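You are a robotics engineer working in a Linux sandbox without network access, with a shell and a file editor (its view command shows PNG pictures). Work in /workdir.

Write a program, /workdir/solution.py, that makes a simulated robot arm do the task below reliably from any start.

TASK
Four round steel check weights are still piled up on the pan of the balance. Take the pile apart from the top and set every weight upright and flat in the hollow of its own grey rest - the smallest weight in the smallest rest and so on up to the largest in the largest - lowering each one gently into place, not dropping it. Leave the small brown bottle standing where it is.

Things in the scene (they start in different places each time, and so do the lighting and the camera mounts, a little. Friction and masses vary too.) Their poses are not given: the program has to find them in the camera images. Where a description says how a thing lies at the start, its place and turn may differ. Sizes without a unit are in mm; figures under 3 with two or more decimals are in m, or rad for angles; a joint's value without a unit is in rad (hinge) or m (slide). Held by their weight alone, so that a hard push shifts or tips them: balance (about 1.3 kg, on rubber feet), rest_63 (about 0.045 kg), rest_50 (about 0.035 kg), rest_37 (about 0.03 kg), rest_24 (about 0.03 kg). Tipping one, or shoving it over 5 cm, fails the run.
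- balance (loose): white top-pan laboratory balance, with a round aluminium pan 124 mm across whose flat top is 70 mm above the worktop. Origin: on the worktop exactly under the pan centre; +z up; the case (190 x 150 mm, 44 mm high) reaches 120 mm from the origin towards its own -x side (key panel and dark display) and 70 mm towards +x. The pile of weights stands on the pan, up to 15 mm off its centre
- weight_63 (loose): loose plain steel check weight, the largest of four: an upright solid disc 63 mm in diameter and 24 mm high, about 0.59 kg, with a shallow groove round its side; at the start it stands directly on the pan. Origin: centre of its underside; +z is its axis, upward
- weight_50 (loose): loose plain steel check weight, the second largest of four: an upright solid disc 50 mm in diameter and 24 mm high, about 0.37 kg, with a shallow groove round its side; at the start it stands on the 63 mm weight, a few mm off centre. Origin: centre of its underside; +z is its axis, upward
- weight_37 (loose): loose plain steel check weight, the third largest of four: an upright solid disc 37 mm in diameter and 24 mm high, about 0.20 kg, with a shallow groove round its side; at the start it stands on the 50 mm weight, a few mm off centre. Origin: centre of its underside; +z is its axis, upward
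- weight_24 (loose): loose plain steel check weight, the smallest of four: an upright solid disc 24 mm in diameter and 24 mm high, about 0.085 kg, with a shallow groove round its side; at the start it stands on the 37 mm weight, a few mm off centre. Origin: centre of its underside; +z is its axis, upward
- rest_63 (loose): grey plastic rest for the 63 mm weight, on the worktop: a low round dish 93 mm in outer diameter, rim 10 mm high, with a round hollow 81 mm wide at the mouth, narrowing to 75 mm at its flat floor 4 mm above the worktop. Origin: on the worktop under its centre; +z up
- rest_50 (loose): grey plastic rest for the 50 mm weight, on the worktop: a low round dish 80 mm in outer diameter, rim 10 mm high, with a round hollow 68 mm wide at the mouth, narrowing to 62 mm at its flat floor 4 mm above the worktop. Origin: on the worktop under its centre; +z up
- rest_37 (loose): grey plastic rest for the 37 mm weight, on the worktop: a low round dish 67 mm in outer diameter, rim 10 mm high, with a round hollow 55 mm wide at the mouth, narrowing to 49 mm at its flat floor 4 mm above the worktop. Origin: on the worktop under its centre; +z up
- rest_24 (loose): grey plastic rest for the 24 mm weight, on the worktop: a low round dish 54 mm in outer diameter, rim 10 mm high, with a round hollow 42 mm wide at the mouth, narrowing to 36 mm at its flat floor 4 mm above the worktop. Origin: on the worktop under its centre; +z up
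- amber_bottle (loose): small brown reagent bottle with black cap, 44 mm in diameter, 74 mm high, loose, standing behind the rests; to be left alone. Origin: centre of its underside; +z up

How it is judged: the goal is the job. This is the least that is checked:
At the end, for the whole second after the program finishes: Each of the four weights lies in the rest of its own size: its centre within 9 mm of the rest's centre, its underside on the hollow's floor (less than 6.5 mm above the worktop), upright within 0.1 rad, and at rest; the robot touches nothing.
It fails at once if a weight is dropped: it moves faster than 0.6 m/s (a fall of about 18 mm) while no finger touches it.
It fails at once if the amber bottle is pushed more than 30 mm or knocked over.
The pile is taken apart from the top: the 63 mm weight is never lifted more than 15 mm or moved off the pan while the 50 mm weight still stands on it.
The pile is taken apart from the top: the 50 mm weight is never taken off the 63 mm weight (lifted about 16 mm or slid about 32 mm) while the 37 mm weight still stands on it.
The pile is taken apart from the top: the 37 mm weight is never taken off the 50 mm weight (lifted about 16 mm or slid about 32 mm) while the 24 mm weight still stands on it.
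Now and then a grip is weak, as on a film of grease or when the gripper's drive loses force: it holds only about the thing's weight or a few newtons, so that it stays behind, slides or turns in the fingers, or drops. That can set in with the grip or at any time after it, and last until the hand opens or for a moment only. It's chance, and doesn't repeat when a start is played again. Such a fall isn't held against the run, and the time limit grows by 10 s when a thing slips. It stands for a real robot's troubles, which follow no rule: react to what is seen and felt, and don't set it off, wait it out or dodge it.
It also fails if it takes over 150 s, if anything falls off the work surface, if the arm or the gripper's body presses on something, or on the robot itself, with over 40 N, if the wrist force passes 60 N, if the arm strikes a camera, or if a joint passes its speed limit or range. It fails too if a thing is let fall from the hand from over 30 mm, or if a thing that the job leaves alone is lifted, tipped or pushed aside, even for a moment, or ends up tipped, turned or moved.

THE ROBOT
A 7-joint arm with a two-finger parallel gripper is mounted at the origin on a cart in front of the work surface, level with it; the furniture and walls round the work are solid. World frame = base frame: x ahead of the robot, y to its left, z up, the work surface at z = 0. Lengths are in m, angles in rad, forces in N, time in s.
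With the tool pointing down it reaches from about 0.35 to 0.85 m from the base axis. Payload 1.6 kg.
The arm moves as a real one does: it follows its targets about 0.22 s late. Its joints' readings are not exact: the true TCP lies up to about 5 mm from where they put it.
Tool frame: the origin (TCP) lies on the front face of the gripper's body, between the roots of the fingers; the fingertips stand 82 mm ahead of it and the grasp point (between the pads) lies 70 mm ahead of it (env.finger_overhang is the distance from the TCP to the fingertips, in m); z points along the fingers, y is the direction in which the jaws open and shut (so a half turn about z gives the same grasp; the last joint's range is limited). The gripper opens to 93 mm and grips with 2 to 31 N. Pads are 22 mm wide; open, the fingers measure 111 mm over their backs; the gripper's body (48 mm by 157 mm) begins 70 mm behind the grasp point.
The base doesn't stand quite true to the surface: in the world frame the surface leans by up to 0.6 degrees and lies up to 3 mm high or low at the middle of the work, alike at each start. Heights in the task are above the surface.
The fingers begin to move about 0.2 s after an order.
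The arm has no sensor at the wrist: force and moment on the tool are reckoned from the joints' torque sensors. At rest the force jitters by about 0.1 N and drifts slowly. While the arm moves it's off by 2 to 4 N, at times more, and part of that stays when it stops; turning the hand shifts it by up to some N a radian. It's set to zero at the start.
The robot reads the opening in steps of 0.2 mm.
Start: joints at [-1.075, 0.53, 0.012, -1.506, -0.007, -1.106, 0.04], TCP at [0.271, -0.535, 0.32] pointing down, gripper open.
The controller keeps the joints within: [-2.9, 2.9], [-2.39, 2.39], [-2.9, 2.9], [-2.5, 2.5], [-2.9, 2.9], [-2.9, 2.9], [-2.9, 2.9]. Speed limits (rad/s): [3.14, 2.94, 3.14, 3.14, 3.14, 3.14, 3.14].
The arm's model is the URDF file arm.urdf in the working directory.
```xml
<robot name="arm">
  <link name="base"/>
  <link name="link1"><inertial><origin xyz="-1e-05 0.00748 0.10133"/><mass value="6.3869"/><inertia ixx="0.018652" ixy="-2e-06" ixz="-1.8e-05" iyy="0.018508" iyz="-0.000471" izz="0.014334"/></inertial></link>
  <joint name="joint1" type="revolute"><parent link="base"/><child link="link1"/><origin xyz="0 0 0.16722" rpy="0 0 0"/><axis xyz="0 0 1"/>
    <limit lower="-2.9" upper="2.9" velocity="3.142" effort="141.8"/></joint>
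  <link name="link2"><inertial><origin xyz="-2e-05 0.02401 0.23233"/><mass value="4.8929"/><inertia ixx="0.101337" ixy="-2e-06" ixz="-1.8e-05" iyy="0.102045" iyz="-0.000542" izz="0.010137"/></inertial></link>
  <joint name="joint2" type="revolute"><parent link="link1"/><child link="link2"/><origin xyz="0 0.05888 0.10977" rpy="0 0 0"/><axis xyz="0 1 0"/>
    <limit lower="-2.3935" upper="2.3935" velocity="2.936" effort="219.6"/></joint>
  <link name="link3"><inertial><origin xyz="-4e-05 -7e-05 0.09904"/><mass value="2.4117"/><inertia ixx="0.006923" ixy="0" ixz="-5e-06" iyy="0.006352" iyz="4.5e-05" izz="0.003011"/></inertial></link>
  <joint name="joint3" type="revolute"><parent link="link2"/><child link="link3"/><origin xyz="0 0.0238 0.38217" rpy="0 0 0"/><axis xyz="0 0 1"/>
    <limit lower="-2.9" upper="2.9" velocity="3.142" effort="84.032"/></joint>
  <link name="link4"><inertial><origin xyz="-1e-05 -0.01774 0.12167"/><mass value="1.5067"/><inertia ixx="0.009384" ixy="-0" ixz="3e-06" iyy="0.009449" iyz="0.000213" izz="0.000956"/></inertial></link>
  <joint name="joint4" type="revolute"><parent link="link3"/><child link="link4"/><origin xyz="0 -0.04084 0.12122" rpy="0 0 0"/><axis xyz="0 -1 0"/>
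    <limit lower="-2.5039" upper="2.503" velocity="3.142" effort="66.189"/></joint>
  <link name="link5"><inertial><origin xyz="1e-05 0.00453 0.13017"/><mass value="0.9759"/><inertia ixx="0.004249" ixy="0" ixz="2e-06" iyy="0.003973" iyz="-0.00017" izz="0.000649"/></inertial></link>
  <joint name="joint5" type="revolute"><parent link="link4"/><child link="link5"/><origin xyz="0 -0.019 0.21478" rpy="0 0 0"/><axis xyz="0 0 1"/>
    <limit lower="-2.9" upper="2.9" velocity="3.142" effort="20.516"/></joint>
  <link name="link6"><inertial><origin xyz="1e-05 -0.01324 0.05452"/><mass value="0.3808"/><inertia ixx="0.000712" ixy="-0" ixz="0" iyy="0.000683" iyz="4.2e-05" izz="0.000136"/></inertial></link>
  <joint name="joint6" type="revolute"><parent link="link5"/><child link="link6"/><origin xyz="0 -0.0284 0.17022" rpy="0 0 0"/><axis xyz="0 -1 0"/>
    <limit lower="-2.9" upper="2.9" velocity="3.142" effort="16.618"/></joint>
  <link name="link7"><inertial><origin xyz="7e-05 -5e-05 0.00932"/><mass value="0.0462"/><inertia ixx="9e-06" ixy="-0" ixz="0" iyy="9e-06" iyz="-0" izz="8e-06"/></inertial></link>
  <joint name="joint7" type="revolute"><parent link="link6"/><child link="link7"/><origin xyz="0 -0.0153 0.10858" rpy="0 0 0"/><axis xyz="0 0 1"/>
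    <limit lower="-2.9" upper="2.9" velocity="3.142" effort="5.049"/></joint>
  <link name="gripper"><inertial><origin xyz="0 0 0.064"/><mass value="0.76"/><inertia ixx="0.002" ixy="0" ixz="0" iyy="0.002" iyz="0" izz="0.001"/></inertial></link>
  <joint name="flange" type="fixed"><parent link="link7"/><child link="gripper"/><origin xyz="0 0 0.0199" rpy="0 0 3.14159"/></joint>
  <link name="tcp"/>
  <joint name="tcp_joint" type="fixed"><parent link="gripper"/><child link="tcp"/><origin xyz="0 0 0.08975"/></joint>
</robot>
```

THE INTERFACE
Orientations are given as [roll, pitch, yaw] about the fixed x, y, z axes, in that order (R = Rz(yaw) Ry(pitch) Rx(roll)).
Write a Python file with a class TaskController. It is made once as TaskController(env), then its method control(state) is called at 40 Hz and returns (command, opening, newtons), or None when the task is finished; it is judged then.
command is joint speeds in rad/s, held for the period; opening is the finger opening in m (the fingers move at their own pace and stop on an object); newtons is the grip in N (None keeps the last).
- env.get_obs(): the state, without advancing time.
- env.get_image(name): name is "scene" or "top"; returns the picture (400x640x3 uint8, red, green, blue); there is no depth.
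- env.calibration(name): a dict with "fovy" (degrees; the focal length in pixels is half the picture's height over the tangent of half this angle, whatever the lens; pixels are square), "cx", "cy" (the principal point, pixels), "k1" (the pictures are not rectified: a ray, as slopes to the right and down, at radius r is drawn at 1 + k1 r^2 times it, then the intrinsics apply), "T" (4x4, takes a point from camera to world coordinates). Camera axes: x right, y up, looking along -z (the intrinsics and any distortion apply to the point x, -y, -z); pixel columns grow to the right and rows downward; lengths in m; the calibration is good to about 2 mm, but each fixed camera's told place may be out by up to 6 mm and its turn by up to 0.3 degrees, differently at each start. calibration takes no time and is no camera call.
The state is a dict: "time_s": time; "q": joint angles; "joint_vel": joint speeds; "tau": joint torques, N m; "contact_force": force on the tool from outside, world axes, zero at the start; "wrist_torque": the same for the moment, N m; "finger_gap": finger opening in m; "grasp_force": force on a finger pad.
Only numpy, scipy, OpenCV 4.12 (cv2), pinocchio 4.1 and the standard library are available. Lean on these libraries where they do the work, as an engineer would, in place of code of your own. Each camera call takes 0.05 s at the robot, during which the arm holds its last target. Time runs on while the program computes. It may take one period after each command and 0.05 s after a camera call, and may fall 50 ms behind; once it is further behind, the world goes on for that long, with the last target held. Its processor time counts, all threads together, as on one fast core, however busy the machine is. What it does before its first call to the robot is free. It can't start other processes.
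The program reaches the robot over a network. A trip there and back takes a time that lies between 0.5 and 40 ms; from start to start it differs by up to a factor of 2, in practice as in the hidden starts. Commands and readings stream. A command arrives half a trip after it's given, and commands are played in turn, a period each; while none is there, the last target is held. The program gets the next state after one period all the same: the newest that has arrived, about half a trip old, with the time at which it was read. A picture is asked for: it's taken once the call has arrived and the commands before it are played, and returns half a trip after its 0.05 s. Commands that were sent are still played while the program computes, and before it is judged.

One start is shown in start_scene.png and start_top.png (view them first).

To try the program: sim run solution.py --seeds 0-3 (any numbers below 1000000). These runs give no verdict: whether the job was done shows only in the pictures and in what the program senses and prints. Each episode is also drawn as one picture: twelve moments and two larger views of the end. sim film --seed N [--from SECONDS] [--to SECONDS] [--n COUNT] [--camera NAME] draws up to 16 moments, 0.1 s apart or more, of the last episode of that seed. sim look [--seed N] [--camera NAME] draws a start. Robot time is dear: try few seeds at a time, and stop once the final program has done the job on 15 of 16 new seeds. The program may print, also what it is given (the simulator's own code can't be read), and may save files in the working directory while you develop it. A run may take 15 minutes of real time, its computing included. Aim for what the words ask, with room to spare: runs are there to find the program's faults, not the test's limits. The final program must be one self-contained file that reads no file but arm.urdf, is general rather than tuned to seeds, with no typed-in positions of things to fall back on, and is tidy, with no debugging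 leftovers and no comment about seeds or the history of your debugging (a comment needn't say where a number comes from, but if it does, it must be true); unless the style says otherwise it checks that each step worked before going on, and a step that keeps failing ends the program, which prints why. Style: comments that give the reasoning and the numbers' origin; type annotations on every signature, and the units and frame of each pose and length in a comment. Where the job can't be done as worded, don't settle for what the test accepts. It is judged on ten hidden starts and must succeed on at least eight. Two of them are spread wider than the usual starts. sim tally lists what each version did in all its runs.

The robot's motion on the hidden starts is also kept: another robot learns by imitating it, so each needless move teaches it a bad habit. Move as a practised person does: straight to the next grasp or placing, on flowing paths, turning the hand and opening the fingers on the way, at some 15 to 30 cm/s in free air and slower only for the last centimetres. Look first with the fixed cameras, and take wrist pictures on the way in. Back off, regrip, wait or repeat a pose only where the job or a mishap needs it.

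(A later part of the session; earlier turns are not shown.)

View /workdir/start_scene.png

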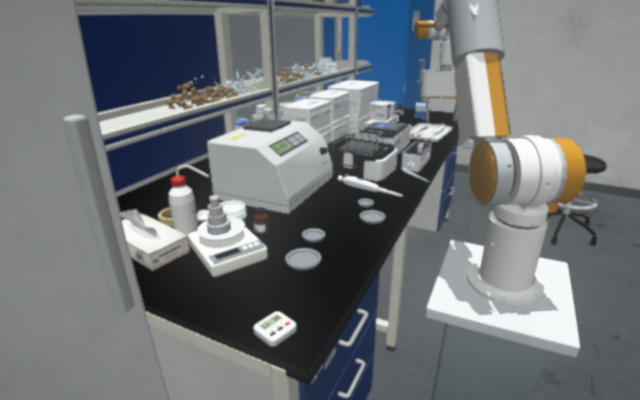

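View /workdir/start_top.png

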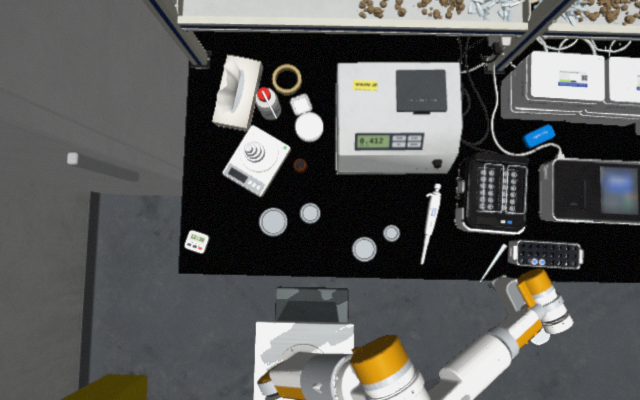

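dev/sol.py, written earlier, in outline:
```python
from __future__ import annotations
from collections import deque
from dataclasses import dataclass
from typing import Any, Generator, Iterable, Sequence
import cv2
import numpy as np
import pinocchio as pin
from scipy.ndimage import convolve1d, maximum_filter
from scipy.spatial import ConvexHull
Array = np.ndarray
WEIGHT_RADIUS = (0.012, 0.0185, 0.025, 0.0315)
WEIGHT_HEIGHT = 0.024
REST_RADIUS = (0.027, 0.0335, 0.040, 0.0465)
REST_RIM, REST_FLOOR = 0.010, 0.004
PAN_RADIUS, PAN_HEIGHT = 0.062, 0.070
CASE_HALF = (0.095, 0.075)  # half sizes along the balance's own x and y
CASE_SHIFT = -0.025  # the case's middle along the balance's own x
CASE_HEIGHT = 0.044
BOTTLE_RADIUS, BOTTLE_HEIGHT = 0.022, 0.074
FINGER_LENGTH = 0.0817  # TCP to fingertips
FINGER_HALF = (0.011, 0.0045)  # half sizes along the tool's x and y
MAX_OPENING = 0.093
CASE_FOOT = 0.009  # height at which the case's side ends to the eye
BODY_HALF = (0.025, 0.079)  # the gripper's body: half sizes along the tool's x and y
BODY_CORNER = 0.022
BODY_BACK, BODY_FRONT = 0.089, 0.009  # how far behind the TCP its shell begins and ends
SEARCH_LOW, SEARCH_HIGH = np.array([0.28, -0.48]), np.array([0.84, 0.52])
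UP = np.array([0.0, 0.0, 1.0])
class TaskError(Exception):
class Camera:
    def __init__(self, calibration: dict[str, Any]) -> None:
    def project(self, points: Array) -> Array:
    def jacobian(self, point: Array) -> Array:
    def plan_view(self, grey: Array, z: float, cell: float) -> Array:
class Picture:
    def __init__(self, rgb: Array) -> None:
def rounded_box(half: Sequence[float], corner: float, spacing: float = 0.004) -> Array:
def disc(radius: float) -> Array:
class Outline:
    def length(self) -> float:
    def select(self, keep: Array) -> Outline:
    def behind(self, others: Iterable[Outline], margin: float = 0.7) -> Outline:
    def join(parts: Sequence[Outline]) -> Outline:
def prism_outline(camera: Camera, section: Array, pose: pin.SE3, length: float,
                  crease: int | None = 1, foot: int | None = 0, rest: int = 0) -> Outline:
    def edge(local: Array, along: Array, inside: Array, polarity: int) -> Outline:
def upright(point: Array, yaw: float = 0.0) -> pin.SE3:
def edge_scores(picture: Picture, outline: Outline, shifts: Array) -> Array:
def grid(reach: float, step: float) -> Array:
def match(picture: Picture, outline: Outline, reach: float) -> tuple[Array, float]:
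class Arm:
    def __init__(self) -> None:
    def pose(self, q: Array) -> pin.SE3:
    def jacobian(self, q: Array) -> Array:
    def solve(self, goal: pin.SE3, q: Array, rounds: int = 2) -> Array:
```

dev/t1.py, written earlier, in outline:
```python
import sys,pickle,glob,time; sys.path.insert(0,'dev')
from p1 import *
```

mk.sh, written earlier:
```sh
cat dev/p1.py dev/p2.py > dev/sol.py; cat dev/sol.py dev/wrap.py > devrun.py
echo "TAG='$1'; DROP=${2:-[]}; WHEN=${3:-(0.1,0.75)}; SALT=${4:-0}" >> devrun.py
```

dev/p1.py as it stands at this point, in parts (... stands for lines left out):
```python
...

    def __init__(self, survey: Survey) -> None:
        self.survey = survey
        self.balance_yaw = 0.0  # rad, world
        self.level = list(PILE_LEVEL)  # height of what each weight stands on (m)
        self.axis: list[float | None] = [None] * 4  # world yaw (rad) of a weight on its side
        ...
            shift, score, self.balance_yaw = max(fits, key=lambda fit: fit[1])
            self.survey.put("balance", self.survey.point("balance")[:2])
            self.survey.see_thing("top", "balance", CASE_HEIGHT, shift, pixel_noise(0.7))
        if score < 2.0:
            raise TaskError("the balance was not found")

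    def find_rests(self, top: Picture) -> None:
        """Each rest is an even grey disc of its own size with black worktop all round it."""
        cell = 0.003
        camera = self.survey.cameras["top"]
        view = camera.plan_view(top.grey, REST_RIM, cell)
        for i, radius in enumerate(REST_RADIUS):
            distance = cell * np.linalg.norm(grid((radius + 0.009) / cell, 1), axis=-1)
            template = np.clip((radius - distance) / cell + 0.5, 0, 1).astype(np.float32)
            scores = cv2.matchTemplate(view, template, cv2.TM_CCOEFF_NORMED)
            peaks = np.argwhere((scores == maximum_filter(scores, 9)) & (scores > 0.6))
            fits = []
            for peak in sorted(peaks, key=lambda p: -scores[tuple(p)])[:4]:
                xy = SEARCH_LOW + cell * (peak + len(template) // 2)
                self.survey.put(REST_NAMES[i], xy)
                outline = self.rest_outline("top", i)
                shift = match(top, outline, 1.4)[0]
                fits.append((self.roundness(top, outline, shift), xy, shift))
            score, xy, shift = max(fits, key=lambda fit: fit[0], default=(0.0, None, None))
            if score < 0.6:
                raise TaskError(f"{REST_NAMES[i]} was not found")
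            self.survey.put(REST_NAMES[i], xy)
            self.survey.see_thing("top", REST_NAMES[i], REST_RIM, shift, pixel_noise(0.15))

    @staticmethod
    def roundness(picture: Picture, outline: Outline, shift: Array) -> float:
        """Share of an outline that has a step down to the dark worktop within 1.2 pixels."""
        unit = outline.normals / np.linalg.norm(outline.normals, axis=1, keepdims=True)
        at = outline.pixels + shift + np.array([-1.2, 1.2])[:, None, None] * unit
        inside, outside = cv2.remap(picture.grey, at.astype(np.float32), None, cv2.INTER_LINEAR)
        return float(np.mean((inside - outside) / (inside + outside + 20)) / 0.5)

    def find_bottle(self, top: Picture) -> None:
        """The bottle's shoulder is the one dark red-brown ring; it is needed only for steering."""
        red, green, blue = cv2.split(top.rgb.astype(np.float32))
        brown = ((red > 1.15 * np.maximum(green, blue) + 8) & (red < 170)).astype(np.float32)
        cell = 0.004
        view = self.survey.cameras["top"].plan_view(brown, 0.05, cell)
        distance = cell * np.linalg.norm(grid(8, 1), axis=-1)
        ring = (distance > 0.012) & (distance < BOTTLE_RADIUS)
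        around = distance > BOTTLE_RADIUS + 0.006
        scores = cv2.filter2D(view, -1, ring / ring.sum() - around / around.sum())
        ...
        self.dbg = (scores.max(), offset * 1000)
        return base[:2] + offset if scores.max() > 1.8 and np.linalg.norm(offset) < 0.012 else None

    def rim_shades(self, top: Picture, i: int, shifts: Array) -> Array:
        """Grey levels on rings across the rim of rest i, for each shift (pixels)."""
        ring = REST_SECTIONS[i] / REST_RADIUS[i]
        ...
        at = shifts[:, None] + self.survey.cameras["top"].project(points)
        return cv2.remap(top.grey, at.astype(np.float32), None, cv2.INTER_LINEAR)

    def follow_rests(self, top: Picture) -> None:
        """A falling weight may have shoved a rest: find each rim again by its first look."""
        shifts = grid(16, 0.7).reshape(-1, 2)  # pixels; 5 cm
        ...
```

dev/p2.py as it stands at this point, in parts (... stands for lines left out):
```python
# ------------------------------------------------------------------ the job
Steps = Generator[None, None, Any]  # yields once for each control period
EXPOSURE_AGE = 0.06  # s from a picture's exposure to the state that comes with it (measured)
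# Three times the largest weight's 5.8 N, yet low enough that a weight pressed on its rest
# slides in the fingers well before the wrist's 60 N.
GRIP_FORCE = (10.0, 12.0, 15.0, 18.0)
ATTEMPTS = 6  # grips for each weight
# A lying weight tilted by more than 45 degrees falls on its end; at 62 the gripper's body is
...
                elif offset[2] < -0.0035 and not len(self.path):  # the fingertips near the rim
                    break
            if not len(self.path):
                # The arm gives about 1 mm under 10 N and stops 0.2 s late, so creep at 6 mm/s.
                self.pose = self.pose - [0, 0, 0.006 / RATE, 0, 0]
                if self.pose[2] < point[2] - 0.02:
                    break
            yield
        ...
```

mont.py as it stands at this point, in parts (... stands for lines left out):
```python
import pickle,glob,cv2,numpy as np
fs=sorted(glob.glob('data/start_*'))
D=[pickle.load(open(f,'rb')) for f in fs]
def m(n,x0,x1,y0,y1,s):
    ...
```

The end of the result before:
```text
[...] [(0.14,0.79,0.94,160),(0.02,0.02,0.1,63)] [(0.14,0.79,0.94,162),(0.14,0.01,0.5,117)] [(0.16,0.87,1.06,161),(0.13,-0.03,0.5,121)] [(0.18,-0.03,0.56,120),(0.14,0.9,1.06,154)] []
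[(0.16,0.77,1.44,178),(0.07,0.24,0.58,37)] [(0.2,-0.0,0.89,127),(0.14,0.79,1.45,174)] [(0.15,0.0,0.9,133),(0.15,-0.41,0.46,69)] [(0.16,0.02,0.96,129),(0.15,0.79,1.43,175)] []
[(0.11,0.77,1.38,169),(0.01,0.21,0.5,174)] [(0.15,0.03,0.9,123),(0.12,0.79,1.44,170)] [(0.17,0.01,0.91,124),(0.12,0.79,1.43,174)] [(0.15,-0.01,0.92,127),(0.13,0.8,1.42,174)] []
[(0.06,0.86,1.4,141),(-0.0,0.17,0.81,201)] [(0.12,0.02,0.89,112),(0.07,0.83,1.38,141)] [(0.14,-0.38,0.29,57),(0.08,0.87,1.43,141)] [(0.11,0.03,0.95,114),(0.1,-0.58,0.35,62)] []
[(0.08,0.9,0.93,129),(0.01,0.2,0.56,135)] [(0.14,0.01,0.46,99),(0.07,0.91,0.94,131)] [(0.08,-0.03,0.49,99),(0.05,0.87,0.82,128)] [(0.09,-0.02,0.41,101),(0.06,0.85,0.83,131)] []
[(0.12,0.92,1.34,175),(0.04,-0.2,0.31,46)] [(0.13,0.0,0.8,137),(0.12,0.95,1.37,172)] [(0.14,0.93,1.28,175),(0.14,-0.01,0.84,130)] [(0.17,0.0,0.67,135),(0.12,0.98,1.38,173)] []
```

```bash
cd /workdir; python3 - <<'E'
s=open('dev/p1.py').read()
a=s.index('    def find_rests'); b=s.index('    def find_bottle')
s=s[:a]+'''    def find_rests(self, top: Picture) -> None:
        """Try the best few discs of each rest's size, and keep the one most like a rest."""
        cell = 0.003
        view = self.survey.cameras["top"].plan_view(top.grey, REST_RIM, cell)
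        black, white = np.percentile(view, [50, 99])
        for i, (name, radius) in enumerate(zip(REST_NAMES, REST_RADIUS)):
            distance = cell * np.linalg.norm(grid((radius + 0.009) / cell, 1), axis=-1)
            template = np.clip((radius - distance) / cell + 0.5, 0, 1).astype(np.float32)
            scores = cv2.matchTemplate(view, template, cv2.TM_CCOEFF_NORMED)
            peaks = np.argwhere((scores == maximum_filter(scores, 9)) & (scores > 0.5))
            fits = []
            for peak in sorted(peaks, key=lambda p: -scores[tuple(p)])[:6]:
                xy = SEARCH_LOW + cell * (peak + len(template) // 2)
                self.survey.put(name, xy)
                shift = match(top, self.rest_outline("top", i), 1.4)[0]
                floor, slope, rim, outside = self.rim_shades(top, i, shift[None]).reshape(4, -1)
                # The right size steps from grey to black nearly all round. Unlike the white
                # dishes in the clutter, a rest is grey, with a slope 4 to 20 % darker.
                step = np.percentile((rim - outside) / np.maximum(floor - black, 20), 25)
                hollow = np.median(((floor + rim) / 2 - slope) / np.maximum(floor, 20))
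                fits.append((min(step, 0.8) + 5 * min(hollow, 0.06) - (floor.mean() > 0.92 * white),
                             xy, shift))
            self.dbg.append([round(float(x),2) for x in sorted([f[0] for f in fits])[::-1][:2]])
            score, xy, shift = max(fits, key=lambda fit: fit[0], default=(0.0, None, None))
            if score < 0.55:
                raise TaskError(f"{name} was not found")
            self.survey.put(name, xy)
            self.survey.see_thing("top", name, REST_RIM, shift, pixel_noise(0.15))

    def rim_shades(self, top: Picture, i: int, shifts: Array) -> Array:
        """Grey levels round the floor, the slope, the rim and the outside of rest i: a row for
        each shift (pixels)."""
        rings = np.vstack([(1 + step / REST_RADIUS[i]) * REST_SECTIONS[i]
                           for step in (-0.013, -0.0075, -0.0035, 0.004)])
        points = self.survey.point(REST_NAMES[i], REST_RIM) + np.insert(rings, 2, 0, 1)
        at = shifts[:, None] + self.survey.cameras["top"].project(points)
        return cv2.remap(top.grey, at.astype(np.float32), None, cv2.INTER_CUBIC)

'''+s[b:]
a=s.rindex('    def rim_shades'); b=s.index('    def follow_rests')
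s=s[:a]+s[b:]
s=s.replace("        self.balance_yaw = 0.0","        self.dbg = []\n        self.balance_yaw = 0.0")
s=s.replace("        if score < 2.0:\n","        self.dbg.append(round(score,1))\n        if score < 2.0:\n")
open('dev/p1.py','w').write(s)
s=open('dev/p2.py').read()
s=s.replace("(10.0, 12.0, 15.0, 18.0)","(10.0, 10.0, 12.0, 15.0)")
s=s.replace('''# Three times the largest weight's 5.8 N, yet low enough that a weight pressed on its rest
# slides in the fingers well before the wrist's 60 N.
''','''# N. The pads' friction was measured at about 1.2: this holds six times the largest weight, yet
# a weight pressed on its rest slides in the fingers well before the wrist's limit of 60 N.
''')
s=s.replace('''                # The arm gives about 1 mm under 10 N and stops 0.2 s late, so creep at 6 mm/s.
                self.pose = self.pose - [0, 0, 0.006 / RATE, 0, 0]
''','''                # The arm gives about 1 mm under 10 N and stops 0.2 s late, so creep at 6 mm/s;
                # twice that once the eased grip limits the force.
                self.pose = self.pose - [0, 0, (0.006 if free_lift is None else 0.012) / RATE, 0, 0]
''')
open('dev/p2.py','w').write(s)
E
sh mk.sh e; cat > dev/t13.py <<'E'
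import sys,pickle,glob; sys.path.insert(0,'dev')
from sol import *
from t1 import draw
np.set_printoptions(precision=1,suppress=True,linewidth=200)
L=[]
for f in sorted(glob.glob('data/start_*')):
    D=pickle.load(open(f,'rb')); sv=Survey(Arm(),{n:D[n][0] for n in D}); sc=Scene(sv); P={n:Picture(D[n][1][0]) for n in ('top','scene')}; sc.first_look(P)
    b={i:sv.point(WEIGHT_NAMES[i],PILE_LEVEL[i]) for i in range(4)}
    offs=[np.linalg.norm((b[i]-(b[i+1] if i<3 else sv.point('balance')))[:2])*1000 for i in range(4)]
    d=sc.dbg; sc.glimpse(P['scene'],0,b[0]); g=sc.dbg
    em=[]
    for i in range(4): sc.glimpse(P['scene'],i,sv.point(REST_NAMES[i],.004)); em.append(sc.dbg[0] if np.linalg.norm(sc.dbg[1])<6 else 0)
    sc.find_stray({n:Picture(D[n][1][1]) for n in P},0)
    print(d,round(np.degrees(sc.balance_yaw)),np.array(offs),sc.bottle is not None,len(sc.walls),'gl %.1f'%g[0],g[1],'empty %.1f'%max(em),'stray',sc.level[0],sc.axis[0],sc.dbg[3],(sv.point('weight_24')-b[0])[:2]*1000)
    t=np.hstack([draw(D[n][1][0],[o.behind(os[:i]) for os in [[sc.weight_outline(n,i,b[i]) for i in range(4)]] for i,o in enumerate(os)],sv.cameras[n].project(b[1]),16 if n=='top' else 36,245) for n in P]); L.append(t)
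L=L[16:]; cv2.imwrite('m_top.png',np.vstack([np.hstack(L[i:i+4]) for i in range(0,32,4)]))
E
OMP_NUM_THREADS=1 python3 dev/t13.py
```

View /workdir/m_top.png

```text
[8.6, [1.1, 0.17], [1.1, 0.3], [1.1, 0.31], [1.1, 0.31]] -14 [3.9 1.4 3.2 4.2] True 3 gl 3.2 [-0.7  0.7] empty 0.0 stray 0.14200000000000002 None [3.29, 3.21] [ 2.2 -1.3]
[8.9, [1.1, 0.18], [1.1, 0.33], [1.1, 0.3], [1.1, 0.3]] 2 [ 0.3  5.   2.  10.1] True 3 gl 4.5 [ 0.  -0.7] empty 0.0 stray 0.14200000000000002 None [3.4, 3.07] [-2.9  4.7]
[8.7, [1.09, 0.24], [1.1, 0.29], [1.1, 0.29], [1.1, 0.32]] 4 [1.6 1.4 1.8 5.2] True 3 gl 3.1 [ 0.7 -1.4] empty 0.0 stray 0.07 -1.1519173063162573 [2.2, 3.4] [ -5.8 -47.5]
[8.9, [1.04, 0.29], [1.03, 0.31], [1.04, 0.3], [1.02, 0.3]] -6 [1.  0.6 2.4 8.1] True 3 gl 3.9 [-0.7  0. ] empty 0.0 stray 0.14200000000000002 None [3.68, 3.57] [-0.   0.6]
[9.0, [1.09, 0.25], [1.08, 0.29], [1.07, 0.3], [1.1, 0.29]] -28 [4.1 1.4 2.1 2.9] True 3 gl 3.3 [ 0.7 -0.7] empty 0.0 stray 0.14200000000000002 None [3.08, 2.79] [0.7 0.3]
[9.5, [1.07, 0.41], [1.02, 0.31], [1.07, 0.3], [1.05, 0.31]] -1 [1.8 2.8 3.9 9. ] True 3 gl 4.9 [ 0.  -0.7] empty 0.0 stray 0.14200000000000002 None [4.19, 3.86] [0.1 0.1]
[8.7, [1.1, 0.31], [1.08, 0.3], [1.1, 0.31], [1.1, 0.3]] -10 [ 3.4  3.2  4.2 10.2] True 3 gl 3.3 [ 0.7 -1.4] empty 0.0 stray 0.14200000000000002 None [2.94, 2.57] [ 2. -1.]
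[9.0, [1.09, 0.23], [1.09, 0.31], [1.08, 0.3], [1.09, 0.3]] -25 [3.2 1.5 1.3 9.4] True 3 gl 4.6 [0. 0.] empty 0.0 stray 0.14200000000000002 None [4.44, 3.71] [ 0.  -0.3]
[9.1, [1.04, 0.25], [1.04, 0.32], [1.08, 0.31], [1.06, 0.29]] 14 [2.6 4.6 3.6 9. ] True 3 gl 3.8 [ 0.7 -0.7] empty 0.0 stray 0.14200000000000002 None [3.1, 3.05] [ 0.7 -0.3]
[9.0, [1.05, 0.24], [1.06, 0.29], [1.07, 0.3], [1.06, 0.3]] 0 [1.6 2.4 2.4 7.8] True 3 gl 3.9 [ 0.  -0.7] empty 0.0 stray 0.14200000000000002 None [3.76, 3.22] [0.2 0.5]
[8.0, [1.1, 0.26], [1.1, 0.32], [1.1, 0.31], [1.1, 0.3]] -21 [1.2 0.7 2.6 5.8] True 3 gl 3.5 [ 0.7 -0.7] empty 0.0 stray 0.14200000000000002 None [3.44, 2.86] [-0.4  0.2]
[8.7, [1.08, 0.18], [1.1, 0.31], [1.1, 0.31], [1.04, 0.32]] -5 [ 1.   0.9  2.2 13.3] True 3 gl 4.2 [ 0.  -0.7] empty 0.0 stray 0.14200000000000002 None [2.97, 2.76] [2.9 1.7]
[8.8, [1.06, 0.26], [1.03, 0.3], [1.03, 0.29], [1.06, 0.31]] -30 [1.7 1.5 2.6 5. ] True 3 gl 5.7 [ 0.  -0.7] empty 0.0 stray 0.14200000000000002 None [4.51, 3.73] [-0.6  0.3]
[8.1, [1.1, 0.32], [1.1, 0.31], [1.08, 0.31], [1.1, 0.28]] -12 [ 1.3  1.5  3.5 12.2] True 3 gl 4.8 [ 0.7 -1.4] empty 0.0 stray 0.14200000000000002 None [3.88, 3.36] [-0.   0.7]
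[9.1, [0.97, 0.25], [1.1, 0.31], [1.09, 0.32], [1.09, 0.32]] 12 [0.2 2.1 1.1 3.9] True 3 gl 2.6 [13.3 -0.7] empty 0.0 stray 0.07 -0.2617993877991494 [2.74, 3.01] [45.6  2.2]
[8.6, [1.09, 0.31], [1.06, 0.32], [1.08, 0.31], [1.1, 0.29]] -21 [1.8 2.6 2.8 6.1] True 3 gl 4.8 [-0.7  0. ] empty 0.0 stray 0.14200000000000002 None [4.05, 3.18] [0.4 0.4]
[8.3, [1.1, 0.32], [1.08, 0.32], [1.1, 0.23], [1.01, 0.35]] -20 [2.7 1.8 1.8 7.1] True 4 gl 2.5 [ 0.7 -0.7] empty 0.0 stray 0.07 -0.2094395102393195 [2.22, 3.56] [52.1 37. ]
[8.4, [1.04, 0.19], [1.1, 0.3], [1.1, 0.29], [1.1, 0.3]] -6 [ 2.2  3.9  1.  11.1] True 3 gl 4.6 [ 0.7 -0.7] empty 0.0 stray 0.14200000000000002 None [3.97, 3.37] [ 0.6 -0.1]
[9.4, [1.08, 0.34], [1.05, 0.32], [1.1, 0.32], [1.02, 0.31]] -29 [3.2 3.3 2.8 2. ] True 3 gl 3.9 [ 0.  -0.7] empty 0.0 stray 0.14200000000000002 None [3.28, 2.91] [0.1 0.3]
[9.0, [1.02, 0.31], [1.03, 0.3], [1.03, 0.28], [1.03, 0.32]] 13 [0.  2.3 3.4 8.5] True 3 gl 4.0 [ 0.  -0.7] empty 0.0 stray 0.14200000000000002 None [3.72, 2.94] [0.1 0.3]
[9.1, [1.08, 0.24], [1.09, 0.31], [1.06, 0.3], [1.07, 0.3]] 0 [ 1.4  2.7  1.9 11.1] True 3 gl 5.2 [ 0.  -0.7] empty 0.0 stray 0.14200000000000002 None [4.48, 3.63] [-0.   0.3]
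[8.9, [1.1, 0.19], [1.1, 0.28], [1.1, 0.3], [1.1, 0.32]] -24 [2.8 1.2 0.3 1.4] True 3 gl 4.2 [ 0.7 -1.4] empty 0.0 stray 0.14200000000000002 None [3.48, 3.08] [0.5 0.3]
[8.1, [1.1, 0.38], [1.1, 0.3], [1.1, 0.28], [1.1, 0.28]] 8 [ 3.5  4.5  3.6 12.9] True 3 gl 2.7 [ 0.  -0.7] empty 0.0 stray 0.14200000000000002 None [2.94, 2.88] [-1.2  3.1]
[8.2, [1.1, 0.32], [1.1, 0.33], [1.1, 0.29], [1.1, 0.28]] 5 [4.1 1.3 3.  6.8] True 3 gl 5.0 [ 0.  -0.7] empty 0.0 stray 0.14200000000000002 None [4.41, 3.78] [0.1 0.6]
[8.8, [1.1, 0.25], [1.1, 0.29], [1.1, 0.31], [1.1, 0.3]] -3 [0.9 2.8 2.4 2.7] True 3 gl 4.9 [ 0.  -0.7] empty 0.0 stray 0.14200000000000002 None [3.89, 3.11] [ 1.4 -0.2]
[9.4, [1.08, 0.21], [1.06, 0.3], [1.09, 0.32], [1.08, 0.3]] 19 [2.  3.1 2.1 4.3] True 3 gl 3.2 [-0.7  0.7] empty 0.0 stray 0.14200000000000002 None [2.97, 2.73] [-0.8  4.2]
[8.5, [1.1, 0.3], [1.08, 0.27], [1.1, 0.32], [1.1, 0.3]] -16 [ 1.2  3.   1.7 13.2] True 3 gl 3.5 [0. 0.] empty 0.0 stray 0.07 -0.2094395102393195 [2.91, 3.17] [ 41.7 -14.3]
[9.1, [1.1, 0.23], [1.09, 0.3], [1.09, 0.32], [1.1, 0.3]] -2 [3.  1.7 2.9 6.5] True 3 gl 4.8 [ 0.7 -0.7] empty 0.0 stray 0.14200000000000002 None [4.27, 3.58] [ 0.2 -0. ]
[8.6, [1.1, 0.28], [1.1, 0.32], [1.08, 0.28], [1.1, 0.31]] -32 [2.9 2.5 1.  9.5] True 3 gl 3.7 [ 0.7 -2.8] empty 0.0 stray 0.14200000000000002 0.8377580409572781 [2.98, 3.11] [-0.1  1.2]
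[8.4, [1.1, 0.36], [1.1, 0.33], [1.1, 0.26], [0.97, 0.28]] 23 [3.2 1.1 0.2 7.5] False 3 gl 4.5 [-0.7  0. ] empty 0.0 stray 0.14200000000000002 None [3.85, 3.36] [-0.3 -0.2]
[8.4, [1.1, 0.34], [1.1, 0.3], [1.05, 0.3], [1.1, 0.29]] 10 [ 2.9  0.7  3.3 13.3] True 3 gl 3.5 [ 1.4 -2.1] empty 0.0 stray 0.14200000000000002 None [3.31, 3.28] [ 2.3 -1.2]
[9.0, [1.06, 0.27], [1.03, 0.29], [1.06, 0.31], [1.04, 0.3]] -3 [2.3 2.1 0.4 4.4] True 3 gl 3.9 [ 0.  -0.7] empty 0.0 stray 0.14200000000000002 None [3.77, 3.64] [-0.4  0.6]
[8.4, [1.1, 0.46], [1.1, 0.33], [1.1, 0.29], [1.1, 0.29]] 3 [2.  1.6 0.7 5.7] True 3 gl 2.4 [ 0.7 -1.4] empty 0.0 stray 0.14200000000000002 None [2.66, 2.63] [1.1 0.2]
[8.9, [1.1, 0.2], [1.1, 0.32], [1.1, 0.31], [1.1, 0.28]] 2 [ 2.2  3.1  1.5 11.3] True 3 gl 3.3 [ 3.5 -4.2] empty 0.0 stray 0.14200000000000002 None [3.04, 2.85] [ 1.9 -0.9]
[9.3, [1.1, 0.25], [1.1, 0.28], [1.1, 0.33], [1.0, 0.3]] -22 [ 3.9  3.   2.  11.8] True 3 gl 3.2 [0. 0.] empty 0.0 stray 0.14200000000000002 None [3.45, 2.79] [0.2 0.1]
[8.8, [1.09, 0.25], [1.08, 0.32], [1.07, 0.29], [1.06, 0.31]] -8 [ 2.3  1.8  1.7 10.4] True 3 gl 3.0 [ 0.7 -0.7] empty 0.0 stray 0.07 -0.2094395102393195 [3.28, 3.44] [37.7  1.4]
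[9.3, [1.1, 0.2], [1.1, 0.3], [1.1, 0.31], [1.1, 0.3]] -10 [1.9 2.4 3.9 8.4] True 3 gl 3.8 [0. 0.] empty 0.0 stray 0.14200000000000002 None [3.29, 2.65] [0.3 0.6]
[8.4, [1.1, 0.33], [1.1, 0.29], [1.1, 0.33], [1.1, 0.28]] -17 [3.2 0.4 1.5 9.4] True 3 gl 3.8 [ 0.7 -0.7] empty 0.0 stray 0.14200000000000002 None [3.92, 3.42] [0.3 0.3]
[8.4, [1.1, 0.24], [1.09, 0.31], [1.1, 0.28], [1.1, 0.31]] 17 [2.9 1.8 1.  6.6] True 3 gl 4.2 [0. 0.] empty 0.0 stray 0.14200000000000002 None [2.98, 2.85] [ 0.5 -0.1]
[9.0, [1.1, 0.42], [1.1, 0.31], [1.07, 0.3], [1.08, 0.3]] -22 [1.5 2.  0.9 7.6] True 3 gl 4.0 [ 0.  -0.7] empty 0.0 stray 0.14200000000000002 None [3.8, 3.31] [0.7 0. ]
[8.6, [1.1, 0.53], [1.08, 0.29], [1.1, 0.3], [1.1, 0.31]] 12 [1.  1.5 3.  9.2] True 3 gl 3.2 [0. 0.] empty 0.0 stray 0.14200000000000002 None [3.55, 3.26] [ 0.8 -0.3]
[8.6, [1.04, 0.25], [1.08, 0.28], [1.04, 0.26], [0.94, 0.31]] -24 [ 1.6  3.2  3.2 10.9] True 3 gl 2.3 [ 0.  -0.7] empty 0.0 stray 0.07 -0.7853981633974483 [2.35, 2.78] [ 27.9 -60.7]
[8.5, [1.09, 0.31], [1.1, 0.31], [1.1, 0.32], [1.1, 0.28]] -21 [2.6 4.3 4.9 8.7] True 3 gl 3.4 [ 0.7 -0.7] empty 0.0 stray 0.07 0.5759586531581287 [3.05, 3.1] [-35.6 -21.5]
[9.2, [1.07, 0.56], [1.09, 0.29], [1.07, 0.3], [1.09, 0.31]] -28 [1.6 2.5 2.  5.9] True 3 gl 4.9 [0. 0.] empty 0.0 stray 0.14200000000000002 None [4.39, 3.55] [0.1 0.1]
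[9.1, [1.07, 0.25], [1.09, 0.33], [1.08, 0.29], [1.09, 0.29]] 4 [2.5 2.9 1.1 7.4] True 3 gl 3.1 [0. 0.] empty 0.0 stray 0.14200000000000002 None [3.32, 3.05] [-0.2 -0.1]
[9.2, [1.1, 0.17], [1.1, 0.3], [1.1, 0.28], [1.1, 0.33]] 26 [2.3 3.2 2.  3.1] True 3 gl 2.5 [ 4.2 -4.9] empty 0.0 stray 0.14200000000000002 0.6806784082777885 [2.86, 2.91] [-0.4  0.6]
[8.2, [1.1, 0.24], [1.1, 0.3], [1.08, 0.27], [1.1, 0.28]] -9 [3.6 2.7 2.1 8.4] True 4 gl 3.9 [ 0.7 -0.7] empty 0.0 stray 0.07 0.7330382858376184 [2.97, 3.05] [35.9 39. ]
[8.8, [1.1, 0.26], [1.1, 0.31], [1.1, 0.29], [1.1, 0.3]] -6 [4.  2.  4.2 9.3] True 3 gl 3.1 [-0.7  0.7] empty 0.0 stray 0.14200000000000002 None [3.08, 2.89] [-2.5  2.7]
```

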